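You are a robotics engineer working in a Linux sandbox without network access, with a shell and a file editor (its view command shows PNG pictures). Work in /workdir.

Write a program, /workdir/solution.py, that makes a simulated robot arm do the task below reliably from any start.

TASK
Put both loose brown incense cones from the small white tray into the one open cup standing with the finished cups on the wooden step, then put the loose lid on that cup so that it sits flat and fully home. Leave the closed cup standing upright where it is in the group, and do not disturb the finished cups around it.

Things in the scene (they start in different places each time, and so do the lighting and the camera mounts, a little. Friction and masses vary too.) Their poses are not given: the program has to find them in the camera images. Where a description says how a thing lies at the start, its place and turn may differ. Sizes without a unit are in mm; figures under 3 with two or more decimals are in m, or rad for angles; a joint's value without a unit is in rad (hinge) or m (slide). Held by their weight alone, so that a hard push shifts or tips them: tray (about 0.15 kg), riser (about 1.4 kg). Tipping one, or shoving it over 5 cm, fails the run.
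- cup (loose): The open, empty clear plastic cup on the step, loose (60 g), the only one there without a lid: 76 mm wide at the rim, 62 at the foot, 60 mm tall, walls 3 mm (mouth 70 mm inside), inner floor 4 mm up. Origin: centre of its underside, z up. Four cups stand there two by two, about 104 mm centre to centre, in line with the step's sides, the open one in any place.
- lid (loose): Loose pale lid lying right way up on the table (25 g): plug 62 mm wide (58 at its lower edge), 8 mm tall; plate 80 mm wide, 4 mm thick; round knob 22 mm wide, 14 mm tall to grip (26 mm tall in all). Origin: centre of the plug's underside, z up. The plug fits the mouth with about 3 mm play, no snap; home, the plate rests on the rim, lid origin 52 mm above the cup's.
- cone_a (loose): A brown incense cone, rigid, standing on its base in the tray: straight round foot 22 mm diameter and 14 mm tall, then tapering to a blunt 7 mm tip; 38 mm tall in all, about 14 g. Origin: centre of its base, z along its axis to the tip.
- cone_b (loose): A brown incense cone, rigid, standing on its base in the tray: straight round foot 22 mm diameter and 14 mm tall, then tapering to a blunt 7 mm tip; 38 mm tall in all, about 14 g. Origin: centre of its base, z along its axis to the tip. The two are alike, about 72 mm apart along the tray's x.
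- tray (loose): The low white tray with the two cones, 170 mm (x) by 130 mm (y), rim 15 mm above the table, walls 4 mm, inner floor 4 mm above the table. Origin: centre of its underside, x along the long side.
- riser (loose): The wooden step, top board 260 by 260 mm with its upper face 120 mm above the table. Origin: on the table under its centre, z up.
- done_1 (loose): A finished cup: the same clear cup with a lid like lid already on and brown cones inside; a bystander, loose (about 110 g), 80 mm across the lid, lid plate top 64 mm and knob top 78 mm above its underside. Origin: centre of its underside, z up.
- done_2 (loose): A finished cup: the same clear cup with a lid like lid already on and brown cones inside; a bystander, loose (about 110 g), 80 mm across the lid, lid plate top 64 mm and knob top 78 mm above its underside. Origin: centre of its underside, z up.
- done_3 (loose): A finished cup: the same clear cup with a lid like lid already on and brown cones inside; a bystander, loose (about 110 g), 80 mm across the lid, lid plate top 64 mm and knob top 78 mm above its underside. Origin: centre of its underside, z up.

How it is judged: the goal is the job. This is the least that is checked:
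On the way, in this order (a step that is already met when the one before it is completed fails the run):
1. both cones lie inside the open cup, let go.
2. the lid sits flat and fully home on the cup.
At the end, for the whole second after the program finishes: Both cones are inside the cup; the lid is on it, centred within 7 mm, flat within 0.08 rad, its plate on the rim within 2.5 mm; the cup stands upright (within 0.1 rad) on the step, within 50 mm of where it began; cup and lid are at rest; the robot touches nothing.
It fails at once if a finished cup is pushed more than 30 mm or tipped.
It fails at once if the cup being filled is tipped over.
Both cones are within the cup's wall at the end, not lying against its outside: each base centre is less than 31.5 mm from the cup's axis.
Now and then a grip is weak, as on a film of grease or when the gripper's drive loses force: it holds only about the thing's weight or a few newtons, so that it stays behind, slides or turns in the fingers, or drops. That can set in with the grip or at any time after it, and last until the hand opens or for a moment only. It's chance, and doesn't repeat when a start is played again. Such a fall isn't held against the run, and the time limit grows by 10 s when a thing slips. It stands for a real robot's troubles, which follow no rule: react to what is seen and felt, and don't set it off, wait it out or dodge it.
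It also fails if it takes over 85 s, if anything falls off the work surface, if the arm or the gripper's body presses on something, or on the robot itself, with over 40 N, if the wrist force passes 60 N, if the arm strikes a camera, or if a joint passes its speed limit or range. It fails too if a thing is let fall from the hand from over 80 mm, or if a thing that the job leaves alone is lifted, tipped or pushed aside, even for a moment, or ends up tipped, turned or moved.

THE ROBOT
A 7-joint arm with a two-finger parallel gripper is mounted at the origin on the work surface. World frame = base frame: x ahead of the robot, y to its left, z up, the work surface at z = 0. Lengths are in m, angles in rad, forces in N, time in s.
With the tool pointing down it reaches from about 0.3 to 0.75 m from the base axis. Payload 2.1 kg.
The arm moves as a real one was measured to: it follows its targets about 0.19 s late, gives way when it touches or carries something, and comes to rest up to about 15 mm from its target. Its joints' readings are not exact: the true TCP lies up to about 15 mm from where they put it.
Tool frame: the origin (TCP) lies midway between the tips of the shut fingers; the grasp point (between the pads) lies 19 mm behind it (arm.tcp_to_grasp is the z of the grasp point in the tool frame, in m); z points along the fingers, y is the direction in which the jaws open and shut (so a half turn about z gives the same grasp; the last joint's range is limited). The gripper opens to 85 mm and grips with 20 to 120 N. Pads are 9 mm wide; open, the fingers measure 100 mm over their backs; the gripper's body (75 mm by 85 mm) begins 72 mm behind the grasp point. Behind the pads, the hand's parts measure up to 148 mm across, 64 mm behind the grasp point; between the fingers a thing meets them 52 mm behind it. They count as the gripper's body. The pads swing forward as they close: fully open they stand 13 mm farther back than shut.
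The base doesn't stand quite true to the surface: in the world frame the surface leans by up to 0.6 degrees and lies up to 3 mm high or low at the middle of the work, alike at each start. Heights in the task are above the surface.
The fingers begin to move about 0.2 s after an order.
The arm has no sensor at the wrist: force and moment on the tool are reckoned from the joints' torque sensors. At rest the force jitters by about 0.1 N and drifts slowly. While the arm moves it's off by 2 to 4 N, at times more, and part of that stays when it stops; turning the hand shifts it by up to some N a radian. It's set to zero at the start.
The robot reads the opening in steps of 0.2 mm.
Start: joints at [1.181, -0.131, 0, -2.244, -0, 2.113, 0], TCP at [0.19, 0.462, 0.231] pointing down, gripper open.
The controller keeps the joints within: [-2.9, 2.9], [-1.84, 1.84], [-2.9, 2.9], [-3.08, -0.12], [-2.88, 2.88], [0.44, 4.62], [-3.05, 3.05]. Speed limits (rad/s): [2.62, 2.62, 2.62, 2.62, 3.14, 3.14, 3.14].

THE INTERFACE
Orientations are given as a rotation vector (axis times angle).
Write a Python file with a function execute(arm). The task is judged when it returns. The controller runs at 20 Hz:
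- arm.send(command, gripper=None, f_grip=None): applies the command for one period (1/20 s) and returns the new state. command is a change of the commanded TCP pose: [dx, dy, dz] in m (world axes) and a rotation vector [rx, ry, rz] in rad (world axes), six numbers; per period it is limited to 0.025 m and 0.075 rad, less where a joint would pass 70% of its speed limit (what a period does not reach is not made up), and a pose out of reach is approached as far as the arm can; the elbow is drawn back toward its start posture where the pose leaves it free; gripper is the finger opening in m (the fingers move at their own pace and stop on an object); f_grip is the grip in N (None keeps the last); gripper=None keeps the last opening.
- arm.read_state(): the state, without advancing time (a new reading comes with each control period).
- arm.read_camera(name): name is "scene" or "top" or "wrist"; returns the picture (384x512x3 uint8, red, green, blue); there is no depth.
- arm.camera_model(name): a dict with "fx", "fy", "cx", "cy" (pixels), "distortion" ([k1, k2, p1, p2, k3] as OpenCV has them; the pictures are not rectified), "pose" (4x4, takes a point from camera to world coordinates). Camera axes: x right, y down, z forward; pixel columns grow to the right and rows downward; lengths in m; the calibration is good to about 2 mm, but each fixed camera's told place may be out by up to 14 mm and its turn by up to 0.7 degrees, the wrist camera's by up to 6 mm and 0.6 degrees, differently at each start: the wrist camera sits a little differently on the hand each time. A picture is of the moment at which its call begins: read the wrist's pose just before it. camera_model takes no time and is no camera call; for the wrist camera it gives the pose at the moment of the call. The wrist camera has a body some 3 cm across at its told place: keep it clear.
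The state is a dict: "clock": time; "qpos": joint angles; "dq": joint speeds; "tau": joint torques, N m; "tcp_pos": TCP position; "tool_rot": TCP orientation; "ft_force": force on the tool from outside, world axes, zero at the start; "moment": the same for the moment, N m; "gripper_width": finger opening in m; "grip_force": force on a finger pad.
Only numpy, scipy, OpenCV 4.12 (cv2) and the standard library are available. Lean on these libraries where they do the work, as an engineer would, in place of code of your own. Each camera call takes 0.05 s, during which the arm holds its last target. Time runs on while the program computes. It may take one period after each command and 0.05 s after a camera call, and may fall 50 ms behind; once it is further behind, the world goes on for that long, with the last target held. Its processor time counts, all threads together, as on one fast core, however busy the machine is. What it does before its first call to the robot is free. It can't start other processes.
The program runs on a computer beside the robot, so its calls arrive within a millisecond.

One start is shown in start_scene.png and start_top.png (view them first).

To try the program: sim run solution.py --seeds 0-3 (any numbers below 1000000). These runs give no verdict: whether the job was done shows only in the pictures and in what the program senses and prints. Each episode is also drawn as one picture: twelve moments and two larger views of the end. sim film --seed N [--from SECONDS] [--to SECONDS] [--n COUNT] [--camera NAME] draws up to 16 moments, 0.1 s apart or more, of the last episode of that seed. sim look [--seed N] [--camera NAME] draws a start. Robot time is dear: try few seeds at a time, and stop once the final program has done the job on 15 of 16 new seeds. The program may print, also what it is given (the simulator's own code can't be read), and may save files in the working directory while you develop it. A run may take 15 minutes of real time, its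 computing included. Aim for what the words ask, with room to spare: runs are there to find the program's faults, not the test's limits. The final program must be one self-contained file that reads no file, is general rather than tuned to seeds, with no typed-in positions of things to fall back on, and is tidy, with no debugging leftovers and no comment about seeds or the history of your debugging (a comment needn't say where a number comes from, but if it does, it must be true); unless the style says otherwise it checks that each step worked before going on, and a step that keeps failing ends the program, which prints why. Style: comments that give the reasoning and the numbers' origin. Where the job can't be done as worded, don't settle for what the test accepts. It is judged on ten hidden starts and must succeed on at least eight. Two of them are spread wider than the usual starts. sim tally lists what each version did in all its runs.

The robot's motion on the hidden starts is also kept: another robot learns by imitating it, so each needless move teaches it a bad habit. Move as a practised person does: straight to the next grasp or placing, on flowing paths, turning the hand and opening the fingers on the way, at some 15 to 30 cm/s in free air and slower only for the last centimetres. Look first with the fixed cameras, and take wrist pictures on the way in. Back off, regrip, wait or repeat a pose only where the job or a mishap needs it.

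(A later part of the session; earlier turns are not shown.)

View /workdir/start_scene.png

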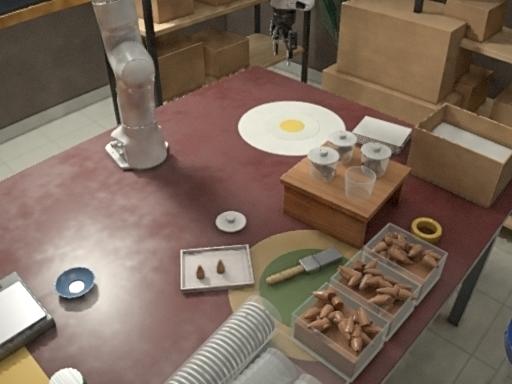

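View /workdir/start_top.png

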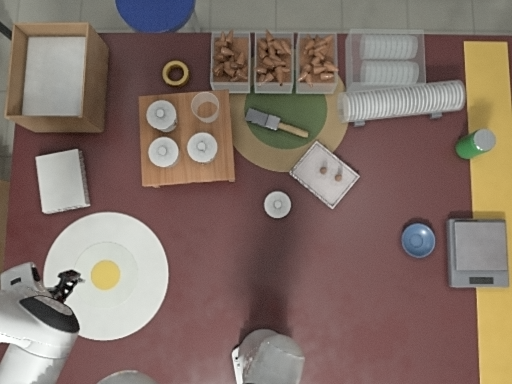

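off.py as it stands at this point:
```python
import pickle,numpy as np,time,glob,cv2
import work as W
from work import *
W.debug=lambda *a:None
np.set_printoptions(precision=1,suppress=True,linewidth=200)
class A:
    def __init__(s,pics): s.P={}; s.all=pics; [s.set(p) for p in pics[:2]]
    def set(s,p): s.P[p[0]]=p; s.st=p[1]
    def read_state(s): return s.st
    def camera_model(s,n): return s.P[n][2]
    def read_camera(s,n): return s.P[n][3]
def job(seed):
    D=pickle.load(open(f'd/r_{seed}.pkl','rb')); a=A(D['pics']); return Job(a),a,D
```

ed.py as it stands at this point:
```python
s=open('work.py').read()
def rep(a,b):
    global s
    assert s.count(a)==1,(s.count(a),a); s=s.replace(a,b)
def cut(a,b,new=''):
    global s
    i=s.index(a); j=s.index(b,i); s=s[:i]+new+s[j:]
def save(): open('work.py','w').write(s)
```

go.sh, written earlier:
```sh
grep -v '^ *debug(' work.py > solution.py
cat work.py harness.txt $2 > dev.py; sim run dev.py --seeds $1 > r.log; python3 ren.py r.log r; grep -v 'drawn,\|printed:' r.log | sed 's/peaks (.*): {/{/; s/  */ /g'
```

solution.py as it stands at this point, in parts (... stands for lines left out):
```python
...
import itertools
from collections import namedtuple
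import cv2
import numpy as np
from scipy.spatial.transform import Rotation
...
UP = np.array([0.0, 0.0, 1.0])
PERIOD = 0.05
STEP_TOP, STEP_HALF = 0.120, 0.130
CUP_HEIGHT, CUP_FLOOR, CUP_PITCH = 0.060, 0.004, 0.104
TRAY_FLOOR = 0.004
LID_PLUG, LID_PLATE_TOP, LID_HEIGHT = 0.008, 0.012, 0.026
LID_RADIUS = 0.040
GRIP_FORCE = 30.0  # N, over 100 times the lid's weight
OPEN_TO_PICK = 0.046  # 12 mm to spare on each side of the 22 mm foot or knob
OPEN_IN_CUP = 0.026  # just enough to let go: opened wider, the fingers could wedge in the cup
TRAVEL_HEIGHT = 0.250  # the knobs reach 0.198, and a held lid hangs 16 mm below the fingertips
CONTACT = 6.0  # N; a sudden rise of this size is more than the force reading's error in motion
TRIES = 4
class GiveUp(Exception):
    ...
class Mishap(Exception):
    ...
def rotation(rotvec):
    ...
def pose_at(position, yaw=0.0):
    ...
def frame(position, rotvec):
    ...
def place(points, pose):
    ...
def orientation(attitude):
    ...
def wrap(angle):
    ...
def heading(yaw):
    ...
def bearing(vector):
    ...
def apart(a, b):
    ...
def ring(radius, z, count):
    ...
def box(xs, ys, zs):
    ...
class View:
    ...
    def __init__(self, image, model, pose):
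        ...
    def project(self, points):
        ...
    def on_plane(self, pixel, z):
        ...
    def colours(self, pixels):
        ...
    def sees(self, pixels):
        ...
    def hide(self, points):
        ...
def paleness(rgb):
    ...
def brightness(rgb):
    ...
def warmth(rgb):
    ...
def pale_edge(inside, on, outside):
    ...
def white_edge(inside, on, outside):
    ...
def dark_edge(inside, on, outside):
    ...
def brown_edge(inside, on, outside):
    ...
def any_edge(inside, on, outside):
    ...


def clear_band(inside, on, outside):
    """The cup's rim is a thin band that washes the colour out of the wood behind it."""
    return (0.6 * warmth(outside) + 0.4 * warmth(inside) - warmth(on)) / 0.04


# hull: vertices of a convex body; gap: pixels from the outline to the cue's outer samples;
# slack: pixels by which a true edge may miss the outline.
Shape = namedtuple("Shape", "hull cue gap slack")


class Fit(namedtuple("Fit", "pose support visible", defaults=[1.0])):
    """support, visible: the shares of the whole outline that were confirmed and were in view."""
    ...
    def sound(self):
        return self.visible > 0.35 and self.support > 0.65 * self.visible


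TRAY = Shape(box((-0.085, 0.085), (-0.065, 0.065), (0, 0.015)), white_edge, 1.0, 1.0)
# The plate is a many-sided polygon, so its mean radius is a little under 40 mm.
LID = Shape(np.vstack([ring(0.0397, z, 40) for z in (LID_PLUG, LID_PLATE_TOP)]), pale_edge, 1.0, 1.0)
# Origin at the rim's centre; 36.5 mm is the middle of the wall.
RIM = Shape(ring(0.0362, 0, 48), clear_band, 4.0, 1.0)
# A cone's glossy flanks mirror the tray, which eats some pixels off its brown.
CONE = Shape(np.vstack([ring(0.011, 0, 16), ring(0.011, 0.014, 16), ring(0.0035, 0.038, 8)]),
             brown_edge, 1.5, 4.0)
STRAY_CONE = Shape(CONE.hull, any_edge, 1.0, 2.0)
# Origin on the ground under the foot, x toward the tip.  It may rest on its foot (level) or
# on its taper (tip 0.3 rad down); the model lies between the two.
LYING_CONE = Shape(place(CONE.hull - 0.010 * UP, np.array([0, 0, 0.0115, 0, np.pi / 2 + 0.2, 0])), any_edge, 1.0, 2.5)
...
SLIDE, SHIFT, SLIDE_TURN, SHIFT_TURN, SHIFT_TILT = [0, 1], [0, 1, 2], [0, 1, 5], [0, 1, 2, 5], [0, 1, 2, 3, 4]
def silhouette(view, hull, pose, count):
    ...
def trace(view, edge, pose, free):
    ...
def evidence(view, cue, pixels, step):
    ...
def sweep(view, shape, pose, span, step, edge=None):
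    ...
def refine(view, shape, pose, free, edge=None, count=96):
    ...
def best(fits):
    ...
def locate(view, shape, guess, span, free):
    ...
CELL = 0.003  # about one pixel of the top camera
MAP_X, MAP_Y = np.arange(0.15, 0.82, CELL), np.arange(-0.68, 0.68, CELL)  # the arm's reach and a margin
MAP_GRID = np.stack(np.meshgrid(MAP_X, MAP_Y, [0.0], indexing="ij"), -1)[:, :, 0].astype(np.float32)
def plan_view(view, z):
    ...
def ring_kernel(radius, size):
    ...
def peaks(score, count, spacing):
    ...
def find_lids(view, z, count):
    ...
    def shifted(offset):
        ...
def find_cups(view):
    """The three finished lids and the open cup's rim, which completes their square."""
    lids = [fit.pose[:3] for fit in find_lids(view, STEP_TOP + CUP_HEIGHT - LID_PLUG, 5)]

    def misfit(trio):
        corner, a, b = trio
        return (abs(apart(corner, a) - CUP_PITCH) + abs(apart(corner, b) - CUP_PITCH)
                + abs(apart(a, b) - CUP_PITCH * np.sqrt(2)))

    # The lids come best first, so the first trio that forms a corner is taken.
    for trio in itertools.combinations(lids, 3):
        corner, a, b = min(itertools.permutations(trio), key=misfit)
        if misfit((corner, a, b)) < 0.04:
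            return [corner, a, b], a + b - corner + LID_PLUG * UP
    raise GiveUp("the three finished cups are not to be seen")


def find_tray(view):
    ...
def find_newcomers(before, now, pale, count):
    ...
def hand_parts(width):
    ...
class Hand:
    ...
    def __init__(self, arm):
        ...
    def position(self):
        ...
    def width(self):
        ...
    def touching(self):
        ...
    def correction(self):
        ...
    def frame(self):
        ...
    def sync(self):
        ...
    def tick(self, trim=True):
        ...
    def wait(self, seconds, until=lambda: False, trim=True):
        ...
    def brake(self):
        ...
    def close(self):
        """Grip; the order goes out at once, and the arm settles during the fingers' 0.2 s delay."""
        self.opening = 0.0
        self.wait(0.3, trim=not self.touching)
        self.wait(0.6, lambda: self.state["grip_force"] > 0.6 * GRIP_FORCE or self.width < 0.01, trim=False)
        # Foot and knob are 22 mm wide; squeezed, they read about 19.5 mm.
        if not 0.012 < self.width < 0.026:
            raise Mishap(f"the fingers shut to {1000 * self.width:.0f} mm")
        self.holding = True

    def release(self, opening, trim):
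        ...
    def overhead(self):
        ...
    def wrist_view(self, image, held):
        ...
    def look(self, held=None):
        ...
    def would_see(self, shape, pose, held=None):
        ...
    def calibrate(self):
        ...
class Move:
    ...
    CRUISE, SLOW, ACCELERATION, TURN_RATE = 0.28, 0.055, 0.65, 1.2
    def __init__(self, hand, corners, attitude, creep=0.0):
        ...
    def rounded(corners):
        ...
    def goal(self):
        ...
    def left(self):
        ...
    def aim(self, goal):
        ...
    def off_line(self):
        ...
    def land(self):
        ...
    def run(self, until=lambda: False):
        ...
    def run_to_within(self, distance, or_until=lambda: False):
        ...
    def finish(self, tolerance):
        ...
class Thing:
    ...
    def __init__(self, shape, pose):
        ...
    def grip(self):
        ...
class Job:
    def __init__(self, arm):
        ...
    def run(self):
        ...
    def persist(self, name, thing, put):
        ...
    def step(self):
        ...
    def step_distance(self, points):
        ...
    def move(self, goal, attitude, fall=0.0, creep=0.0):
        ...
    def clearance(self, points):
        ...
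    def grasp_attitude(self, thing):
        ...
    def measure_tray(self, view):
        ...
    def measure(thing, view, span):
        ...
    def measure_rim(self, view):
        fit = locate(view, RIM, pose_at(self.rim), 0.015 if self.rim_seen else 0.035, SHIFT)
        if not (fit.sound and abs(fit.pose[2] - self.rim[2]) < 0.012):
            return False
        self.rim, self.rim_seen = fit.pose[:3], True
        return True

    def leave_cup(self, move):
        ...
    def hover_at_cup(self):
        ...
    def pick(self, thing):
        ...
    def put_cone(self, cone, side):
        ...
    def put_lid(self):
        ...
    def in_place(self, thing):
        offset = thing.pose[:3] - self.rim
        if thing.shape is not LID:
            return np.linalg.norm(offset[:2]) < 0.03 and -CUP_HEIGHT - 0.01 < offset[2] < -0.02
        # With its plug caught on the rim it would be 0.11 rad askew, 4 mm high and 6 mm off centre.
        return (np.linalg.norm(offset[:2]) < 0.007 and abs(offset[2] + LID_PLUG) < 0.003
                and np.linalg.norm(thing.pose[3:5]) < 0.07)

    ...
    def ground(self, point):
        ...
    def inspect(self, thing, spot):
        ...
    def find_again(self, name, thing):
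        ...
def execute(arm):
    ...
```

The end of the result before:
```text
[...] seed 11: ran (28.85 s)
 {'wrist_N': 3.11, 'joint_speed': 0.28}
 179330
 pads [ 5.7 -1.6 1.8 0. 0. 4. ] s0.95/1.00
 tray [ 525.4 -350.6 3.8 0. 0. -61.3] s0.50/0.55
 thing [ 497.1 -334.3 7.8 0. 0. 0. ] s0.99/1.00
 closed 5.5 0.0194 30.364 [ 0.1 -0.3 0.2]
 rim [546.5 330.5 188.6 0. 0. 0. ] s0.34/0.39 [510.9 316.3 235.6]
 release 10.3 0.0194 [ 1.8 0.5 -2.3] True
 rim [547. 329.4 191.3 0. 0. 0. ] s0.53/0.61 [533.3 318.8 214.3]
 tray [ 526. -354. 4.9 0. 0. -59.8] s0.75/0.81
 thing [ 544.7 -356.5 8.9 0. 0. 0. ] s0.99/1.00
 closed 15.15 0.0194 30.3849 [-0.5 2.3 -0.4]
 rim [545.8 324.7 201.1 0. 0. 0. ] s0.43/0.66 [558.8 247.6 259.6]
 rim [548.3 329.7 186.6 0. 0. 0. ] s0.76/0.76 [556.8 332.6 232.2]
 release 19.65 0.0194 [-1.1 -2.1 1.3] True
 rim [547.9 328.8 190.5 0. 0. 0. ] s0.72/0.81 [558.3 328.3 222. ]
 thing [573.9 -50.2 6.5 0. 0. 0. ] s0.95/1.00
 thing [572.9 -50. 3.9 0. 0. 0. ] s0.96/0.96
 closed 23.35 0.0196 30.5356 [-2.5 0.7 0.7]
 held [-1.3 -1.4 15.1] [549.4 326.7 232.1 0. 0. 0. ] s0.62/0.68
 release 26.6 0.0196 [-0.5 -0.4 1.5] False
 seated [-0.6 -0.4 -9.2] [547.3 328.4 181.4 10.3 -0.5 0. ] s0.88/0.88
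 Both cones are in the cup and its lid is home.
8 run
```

```bash
cd /workdir; cat > weak.py <<'E'
import pickle,glob,sys,numpy as np
for f in [f'd/r_{s}.pkl' for s in sys.argv[1:]]:
    L=pickle.load(open(f,'rb'))['log']; held=False; o=[]
    for i,(c,g,s) in enumerate(L):
        if g==0 and s['gripper_width']<.0215 and (s['grip_force']<20 or s['gripper_width']<.018): o.append('%.2f:%.1f/%.1f'%(s['clock'],s['gripper_width']*1e3,s['grip_force']))
    print(f,o[:30])
E
python3 weak.py 0 1 2 3 4 5 6 7 8 9 10 11
cat > t14.py <<'E'
from off import *
truth={0:(.491,.363),1:(.443,.146),2:(.421,.4265),3:(.4536,.2286),4:(.4806,.4227),5:(.4914,.4235),6:(.5175,.1776),7:(.5185,.401),8:(.5725,.2215),9:(.513,.373),10:(.618,.0727),11:(.548,.329)}
def cue(i,m,o): return clear_band(i,m,o)+(paleness(m)-np.maximum(paleness(i),paleness(o)))/20
ims=[]
for k,f in enumerate(sorted(glob.glob('d/s*.pkl'))):
    D=pickle.load(open(f,'rb')); v=View(D['top'][1],D['top'][0],D['top'][0]['pose']); L,rim=find_cups(v); o=[]
    for sh in (Shape(RIM.hull,clear_band,1.5,1.),Shape(RIM.hull,cue,1.0,1.)):
        s=sweep(v,sh,pose_at(rim),.05,.0015); o.append('%s %.2f'%((s.pose[:2]-rim[:2])*1e3,s.support))
    print(k,o,(np.array(truth[k])-s.pose[:2])*1e3 if k in truth else '')
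    c=v.project(rim).astype(int); im=cv2.resize(v.image[c[1]-35:c[1]+35,c[0]-35:c[0]+35],None,fx=4,fy=4,interpolation=cv2.INTER_CUBIC)
    for p in (v.project(place(RIM.hull[::4],s.pose))-c+35.5)*4: cv2.circle(im,tuple(int(x) for x in p),1,(0,255,0),-1)
    ims.append(im)
cv2.imwrite('pics/a.png',np.vstack([np.hstack(ims[i:i+6]) for i in range(0,24,6)])[:,:,::-1])
E
python3 t14.py
```

View /workdir/pics/a.png

```text
d/r_0.pkl []
d/r_1.pkl []
d/r_2.pkl ['5.15:21.1/6.7', '5.20:21.4/2.5', '5.25:21.4/2.5', '5.30:21.4/2.5', '5.35:21.4/2.5', '5.40:21.4/2.5', '5.45:21.4/2.8', '5.50:21.4/3.0', '5.55:21.4/3.0', '5.60:21.4/3.0', '5.65:21.4/3.0', '5.70:21.4/3.0', '5.75:21.4/3.0', '5.80:21.4/3.0', '5.85:21.4/3.0', '5.90:21.4/3.0', '5.95:21.4/3.0', '6.00:21.4/3.0', '6.05:21.4/3.0', '6.10:21.4/3.0', '6.15:21.4/3.0', '6.20:21.4/3.0', '6.25:21.4/3.0', '6.30:21.4/3.0', '6.35:21.4/3.0', '6.40:21.4/3.0', '6.45:21.4/3.0', '6.50:21.4/3.0', '6.55:21.4/3.0', '6.60:21.4/3.0']
d/r_3.pkl []
d/r_4.pkl []
d/r_5.pkl []
d/r_6.pkl []
d/r_7.pkl []
d/r_8.pkl []
d/r_9.pkl []
d/r_10.pkl []
d/r_11.pkl []
0 ['[-14.   7.] 0.57', '[-14.    8.5] 0.88'] [-2.  -6.5]
1 ['[-23.  -18.5] 0.97', '[-24.5 -20. ] 0.99'] [ 17.5 -21. ]
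2 ['[-9.5 14.5] 0.35', '[-9.5 14.5] 0.49'] [-4.5 -9. ]
3 ['[13.  -3.5] 0.45', '[13.  -3.5] 0.76'] [5.6 3.1]
4 ['[-27.5  -2. ] 0.71', '[-27.5  -2. ] 0.75'] [16.1  0.7]
5 ['[ 1. 16.] 0.53', '[ 1.  14.5] 0.68'] [ 7.4 -0. ]
6 ['[ 13.  -15.5] 0.90', '[ 13.  -15.5] 0.96'] [12.5 -2.9]
7 ['[31. 10.] 0.57', '[31. 10.] 0.90'] [13.5 -0. ]
8 ['[ 29.5 -30.5] 0.71', '[ 29.5 -30.5] 0.80'] [6. 2.]
9 ['[ 4. 28.] 0.55', '[ 4. 28.] 0.80'] [ -7. -10.]
10 ['[ 23.5 -14. ] 0.64', '[ 23.5 -12.5] 0.81'] [ 6.5 -8.8]
11 ['[17.5 -6.5] 1.00', '[17.5 -5. ] 0.94'] [26.5 -3. ]
12 ['[-5. -2.] 0.80', '[-5. -2.] 0.81'] 
13 ['[-11.  13.] 0.31', '[-11.   14.5] 0.56'] 
14 ['[ 7.  -3.5] 0.51', '[ 8.5 -2. ] 0.83'] 
15 ['[-32.  -27.5] 0.50', '[-32.  -27.5] 0.82'] 
16 ['[ 5.5 -2. ] 0.81', '[ 5.5 -2. ] 0.83'] 
17 ['[ 1.  -3.5] 0.65', '[ 1.  -3.5] 0.94'] 
18 ['[ -5.  -18.5] 0.97', '[ -5.  -18.5] 0.98'] 
19 ['[-2. -5.] 0.48', '[-2. -5.] 0.58'] 
20 ['[  4.  -18.5] 0.67', '[  4.  -18.5] 0.84'] 
21 ['[ 13.  -12.5] 0.37', '[ 13.  -12.5] 0.60'] 
22 ['[ 1.  -0.5] 0.68', '[1. 1.] 0.94'] 
23 ['[ -8.  -30.5] 0.40', '[ -6.5 -30.5] 0.70']
```

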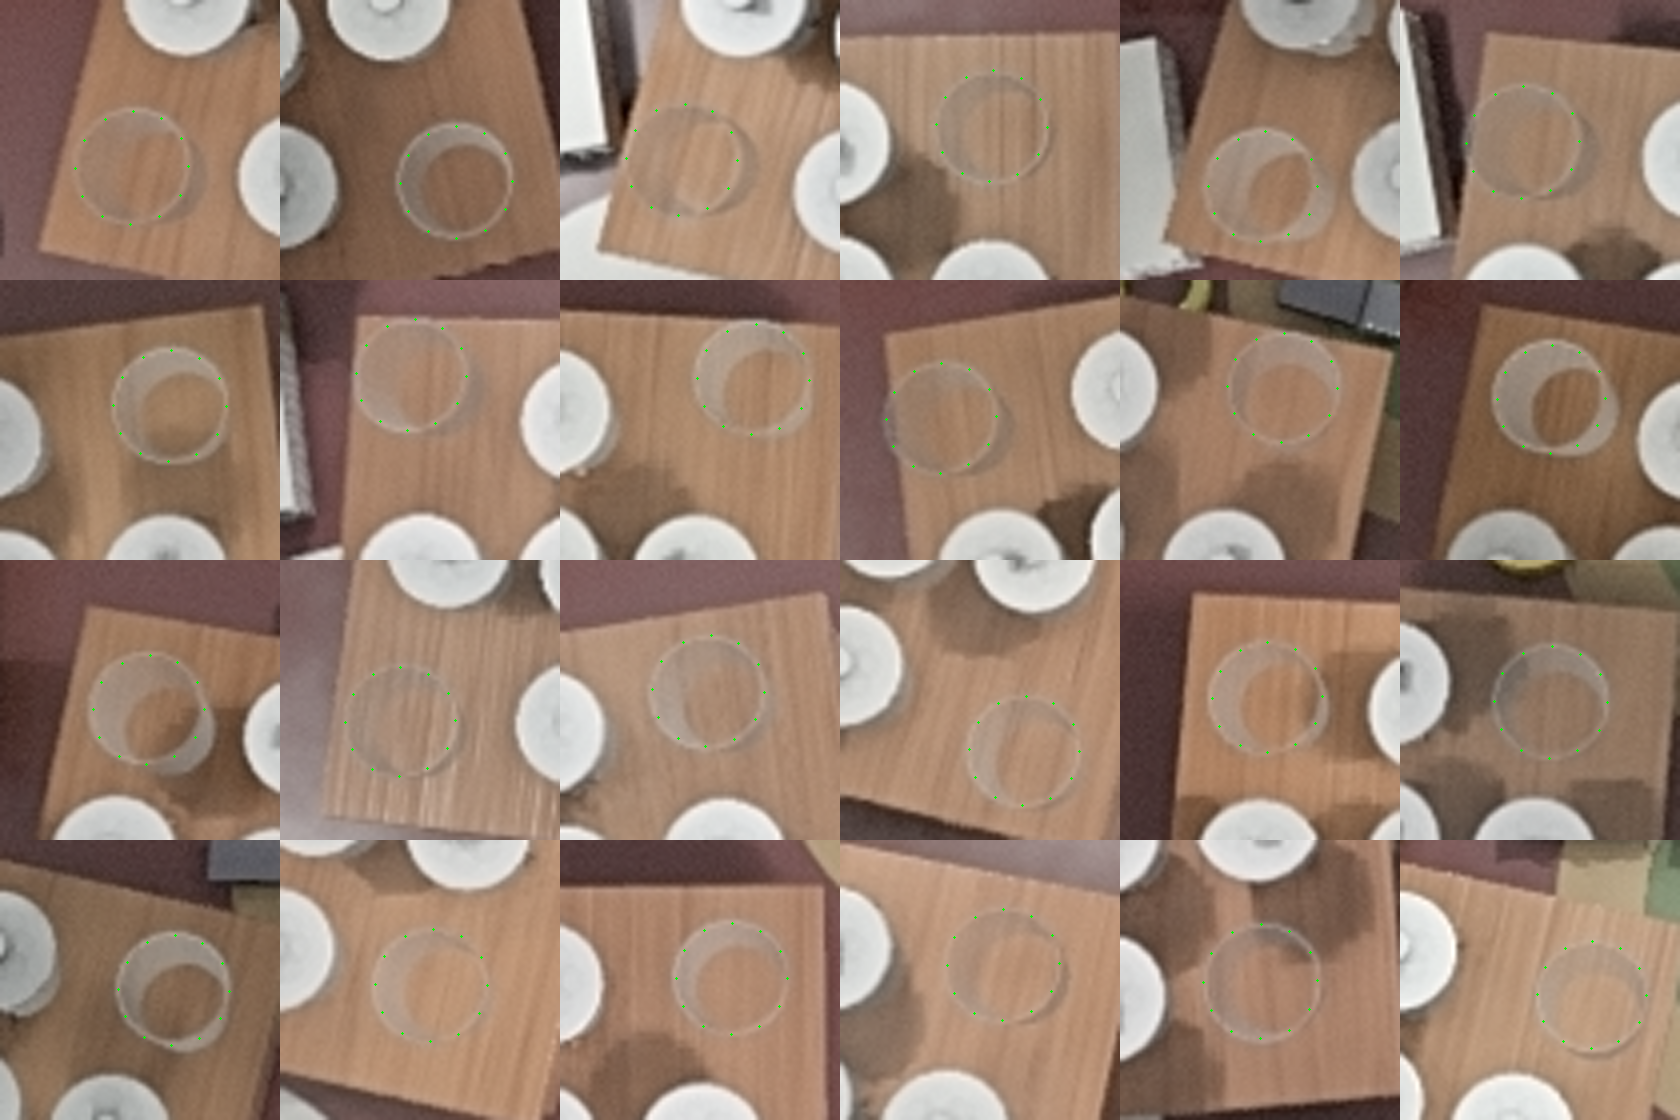

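```bash
cd /workdir; python3 - <<'E'
from ed import *
rep('''# hull: vertices''','''def bright_band(inside, on, outside):
    """From afar the rim is one pixel wide and its colour is smeared, but it is also a pale line."""
    return clear_band(inside, on, outside) + (paleness(on) - np.maximum(paleness(inside), paleness(outside))) / 20


# hull: vertices''')
rep('''            return [corner, a, b], a + b - corner + LID_PLUG * UP
''','''            # The open cup stands up to some 4 cm off the square's fourth corner.
            guess = pose_at(a + b - corner + LID_PLUG * UP)
            return [corner, a, b], sweep(view, FAR_RIM, guess, 0.055, 0.002).pose[:3]
''')
rep('''"""The three finished lids and the open cup's rim, which completes their square."""''','''"""The three finished lids, the middle one first, and the open cup's rim."""''')
rep("# A cone's glossy","FAR_RIM = Shape(RIM.hull, bright_band, 1.0, 1.0)\n# A cone's glossy")
rep("# Origin at the rim's centre; 36.5 mm is the middle of the wall.","# Origin at the rim's centre; the middle of the wall, again as a polygon.")
rep("self.support > 0.65 * self.visible","self.support > 0.6 * self.visible")
rep("abs(fit.pose[2] - self.rim[2]) < 0.012","abs(fit.pose[2] - self.rim[2]) < (0.007 if self.rim_seen else 0.015)")
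rep("abs(offset[2] + LID_PLUG) < 0.003","-0.008 < offset[2] + LID_PLUG < 0.003")
rep('''self.wait(0.6, lambda: self.state["grip_force"] > 0.6 * GRIP_FORCE or self.width < 0.01, trim=False)''','''self.wait(0.6, lambda: self.width < 0.0225, trim=False)
        self.wait(PERIOD, trim=False)''')
save()
E
cat > drop.txt <<'E'
_st=dict(n=0,prev=None,left=0,done=set())
def _tamper(s,g):
    st=s.a.read_state(); p=st['tcp_pos']; plan=PLAN[s.key%len(PLAN)] if isinstance(PLAN,list) else PLAN[s.key]
    if _st['left']>0: _st['left']-=1; return 0.032
    k=_cur[0]
    if g==0 and st['gripper_width']<.022 and k not in _st['done'] and plan[k] is not None:
        h=plan[k]; J=_cur[1]
        if (p[2]>h if h>=0 else apart(p,J.rim)<-h):
            _st['done'].add(k); _st['left']=2; print('INJECT',k,round(st['clock'],2),p); return 0.032
    return g
_cur=[-1,None]; _per=Job.persist
def _p2(self,*a): _cur[0]+=1; _cur[1]=self; return _per(self,*a)
Job.persist=_p2
E
(cat drop.txt; echo 'PLAN={560626:(0,.02,0),298456:(.06,None,.03),963666:(None,.11,.10),993785:(-.03,.04,-.02)}') > d1.txt; bash go.sh 0,1,3,4 d1.txt
```

```text
seed 0: ran (28.35 s)
 {'wrist_N': 4.36, 'joint_speed': 0.26}
 560626
 pads [ 4.2 -1.2 -1.8 0. 0. -7.5] s0.92/1.00
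 tray [ 540.4 -180.6 4.2 0. 0. -2509.9] s0.76/0.77
 thing [ 511.9 -175.6 8.2 0. 0. 0. ] s0.98/1.00
 INJECT 0 4.5 [ 0.5116 -0.1742 0.0129]
 closed 4.55 0.0196 29.4861 [ 0.1 1.2 -0.2]
 rim [491. 362.9 188.1 0. 0. 0. ] s0.58/0.60 [481.9 350.9 227.8]
 release 8.5 0.0186 [-1.9 -2. 1.9] True
 rim [490.5 363.3 188.4 0. 0. 0. ] s0.59/0.66 [482.6 352. 211.5]
 tray [ 542.1 -182.4 3.7 0. 0. -2512.6] s0.83/0.83
 thing [ 582.1 -170.7 7.7 0. 0. 0. ] s0.96/1.00
 closed 12.85 0.0194 30.01 [-0.1 1.3 -0. ]
 INJECT 1 13.25 [ 0.5854 -0.1707 0.0213]
 13.8 s, cone: it slipped out of the fingers
 inspect [484.8 351.1 132.4] [ 470.9 369.9 132.4 0. 0. 4672.5] s0.88/1.00 True
 thing [557.4 9.3 5.9 0. 0. 0. ] s1.00/1.00
 thing [555.9 10.3 5.3 0. 0. 0. ] s0.98/0.98
 INJECT 2 22.75 [0.5561 0.0111 0.0219]
 closed 22.8 0.0194 29.8892 [0.9 0.7 0.9]
 held [ 2.7 1.5 22.7] [487.6 357.8 223.3 0. 0. 0. ] s0.67/0.73
 release 26.05 0.0179 [0.2 0.4 3.2] False
 seated [ 0.9 -0.8 -8.8] [491.3 362.5 179.6 -1.2 4.9 0. ] s0.97/0.97
 Both cones are in the cup and its lid is home.
seed 1: ran (37.8 s)
 {'wrist_N': 3.79, 'joint_speed': 0.45}
 298456
 pads [ 3.6 4.6 -0.8 0. 0. -5.6] s1.00/1.00
 tray [ 575.9 -130.3 4.4 0. 0. -2878.2] s0.52/0.55
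 thing [ 539.3 -142.3 8.4 0. 0. 0. ] s0.79/0.79
 closed 4.95 0.0194 29.4323 [ 0.8 -0.2 0.4]
 INJECT 0 5.6 [ 0.5413 -0.1302 0.0713]
 6.2 s, cone: it slipped out of the fingers
 inspect [544. 78. 4.4] [ 556.7 71.1 4.4 0. 0. 5388.1] s0.97/1.00 True
 thing [ 551.7 71.2 4.4 0. 0. 5378.2] s0.78/1.00
 thing [ 548.1 73.5 4.4 0. 0. 5384.4] s0.96/1.00
 closed 14.4 0.0196 30.5817 [-1.4 0.8 -0.4]
 rim [442.3 143.9 184.2 0. 0. 0. ] s1.00/1.00 [511.5 90.1 254. ]
 rim [443.4 147.2 186.6 0. 0. 0. ] s0.48/0.64 [428.6 147.6 228.4]
 release 17.8 0.0196 [ 0.2 0.1 -0. ] True
 rim [443.4 147.8 186.4 0. 0. 0. ] s0.48/0.68 [431.7 151.8 208.1]
 tray [ 577.4 -132.8 4.1 0. 0. -2883.4] s0.83/0.83
 thing [ 599.3 -123.2 8.1 0. 0. 0. ] s0.96/1.00
 closed 21.3 0.0194 30.0247 [-0.7 0.8 0.4]
 rim [443.2 144.3 186.4 0. 0. 0. ] s0.99/1.00 [494.9 79.6 254.3]
 rim [443.5 146.4 186.6 0. 0. 0. ] s0.74/0.74 [455.7 148.8 216.2]
 release 24.55 0.0194 [-0.9 0.6 1.2] True
 rim [443.3 146.5 186.8 0. 0. 0. ] s0.84/0.84 [457. 148.3 210.6]
 thing [ 590.4 -384.3 6.6 0. 0. 0. ] s0.79/0.79
 thing [ 588.5 -384.5 6.3 0. 0. 0. ] s0.91/0.91
 closed 29.4 0.0194 30.4431 [-0.3 0.1 0.3]
 INJECT 2 29.8 [ 0.5924 -0.3875 0.0314]
 30.4 s, lid: it slipped out of the fingers
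 inspect [212.7 584.3 4.1] [172.8 618.3 12.9 -72.5 -57.8 0. ] s0.08/0.92 False
 inspect [ 92.1 581. 4.1] [100.5 562.2 8.7 1.7 -53.7 0. ] s0.09/1.00 False
 Stopped: the lid is lost: it is nowhere to be seen within reach
seed 3: ran (30.85 s)
 {'wrist_N': 9.53, 'joint_speed': 0.5}
 963666
 pads [ 0.8 0.3 -2.5 0. 0. -3.7] s1.00/1.00
 tray [ 582.3 -105.2 3. 0. 0. 24.8] s0.57/0.67
 thing [ 537.4 -114.9 7. 0. 0. 0. ] s0.89/1.00
 closed 5.15 0.0196 30.1081 [ 1. -0.2 0.4]
 rim [452.3 226.5 187.7 0. 0. 0. ] s0.82/0.86 [465.9 143.5 253.6]
 rim [453. 228.7 186.8 0. 0. 0. ] s0.59/0.68 [444.4 224.9 216.2]
 release 8.55 0.0196 [-1.9 -0.1 0.4] True
 rim [452.3 228.5 187.9 0. 0. 0. ] s0.58/0.65 [442.9 219.9 211.1]
 tray [ 581.8 -107.1 4.2 0. 0. 19. ] s0.84/0.84
 thing [ 608.4 -123.2 8.2 0. 0. 0. ] s0.89/1.00
 closed 12.3 0.0194 30.1236 [0.2 0.9 0.3]
 INJECT 1 13.15 [ 0.5886 -0.0691 0.1127]
 13.7 s, cone: it slipped out of the fingers
 inspect [438.9 219.7 131.9] [ 440.6 222.6 131.9 0. 0. 3936. ] s0.89/1.00 True
 thing [ 600.6 -329.2 5.9 0. 0. 0. ] s0.80/0.80
 thing [ 598.8 -329.3 5.9 0. 0. 0. ] s0.90/0.90
 closed 22.25 0.0194 30.6233 [ 0.7 -0.5 -0.1]
 INJECT 2 23.15 [ 0.5825 -0.2561 0.1062]
 23.7 s, lid: it slipped out of the fingers
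 inspect [-20.8 772.9 4.2] [-56.1 768. 42.6 33.2 9.5 0. ] s0.09/1.00 False
 Stopped: the lid is lost: it is nowhere to be seen within reach
seed 4: ran (36.1 s)
 {'wrist_N': 3.89, 'joint_speed': 0.29}
 993785
 pads [-0.1 0.4 4.7 0. 0. -7.9] s0.98/1.00
 tray [ 480.3 -144.1 2.8 0. 0. -3015.4] s0.50/0.70
 thing [ 453.5 -164.6 6.8 0. 0. 0. ] s0.95/1.00
 closed 4.85 0.0196 29.9639 [0.9 0.8 0.4]
 rim [479.6 421.8 190.2 0. 0. 0. ] s0.29/0.47 [474.2 380.7 248.9]
 INJECT 0 7.7 [0.4737 0.3944 0.2406]
 8.2 s, cone: it slipped out of the fingers
 inspect [485.3 415.4 134.2] [475.4 426.5 134.2 0. 0. 264.9] s0.80/1.00 True
 tray [ 481.6 -147.2 -0.7 0. 0. -3020.4] s0.77/0.82
 thing [ 503. -135.1 3.3 0. 0. 0. ] s0.90/1.00
 closed 15.45 0.0197 30.0437 [-0.7 0.9 0.8]
 INJECT 1 16.05 [ 0.5082 -0.126 0.0478]
 16.6 s, cone: it slipped out of the fingers
 inspect [482.6 412.6 134.2] [475.7 426.7 134.2 0. 0. 274.8] s0.84/1.00 True
 thing [515.3 10.9 5.5 0. 0. 0. ] s1.00/1.00
 thing [513.4 11.3 5.5 0. 0. 0. ] s0.94/0.94
 closed 24.4 0.0194 29.6759 [-1.8 0.5 0.8]
 24.9 s, lid: it slipped out of the fingers
 inspect [513.4 11.3 5.5] [514.9 11.4 5.4 5.8 -6.6 0. ] s1.00/1.00 False
 thing [514.8 11.3 5.5 5.8 -6.6 0. ] s1.00/1.00
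 thing [514.4 11.8 5.3 5.8 -6.6 0. ] s0.95/0.95
 closed 28.35 0.0194 29.7331 [0.6 0.3 1.3]
 INJECT 2 30.7 [0.4839 0.4038 0.2607]
 held [ 0.5 0.2 17.5] [479. 419.2 228.8 0. 0. 0. ] s0.69/0.70
 31.3 s, lid: it slipped out of the fingers
 inspect [479.8 431.6 134.2] [477.2 424.9 180. 10.3 -4.5 0. ] s0.95/0.95 False
 Both cones are in the cup and its lid is home.
4 run
```

```bash
cd /workdir; cat > srch.py <<'E'
from off import *
import sys
ims=[]
for s in sys.argv[1:]:
    P=pickle.load(open(f'd/r_{s}.pkl','rb'))['pics']; T=[p for p in P if p[0]=='top']; V=[View(p[3],p[2],p[2]['pose']) for p in T]
    for p,v in list(zip(T,V))[1:-1]:
        im=v.image.copy()
        for pale,col in ((0,(0,255,0)),(1,(0,255,255))):
            for k,q in enumerate(find_newcomers(V[0],v,pale,3)): cv2.circle(im,q,10+3*k,col,1)
        cv2.putText(im,'%s %.1f'%(s,p[1]['clock']),(5,20),0,.6,(0,255,255),2)
        ims.append(np.vstack([im,np.clip(4*cv2.absdiff(v.image,V[0].image).astype(int),0,255).astype(np.uint8)]))
ims+=[ims[0]*0]*(-len(ims)%4)
cv2.imwrite('pics/a.png',np.vstack([np.hstack(ims[i:i+4]) for i in range(0,len(ims),4)])[:,:,::-1])
E
python3 srch.py 0 1 3 4
```

View /workdir/pics/a.png

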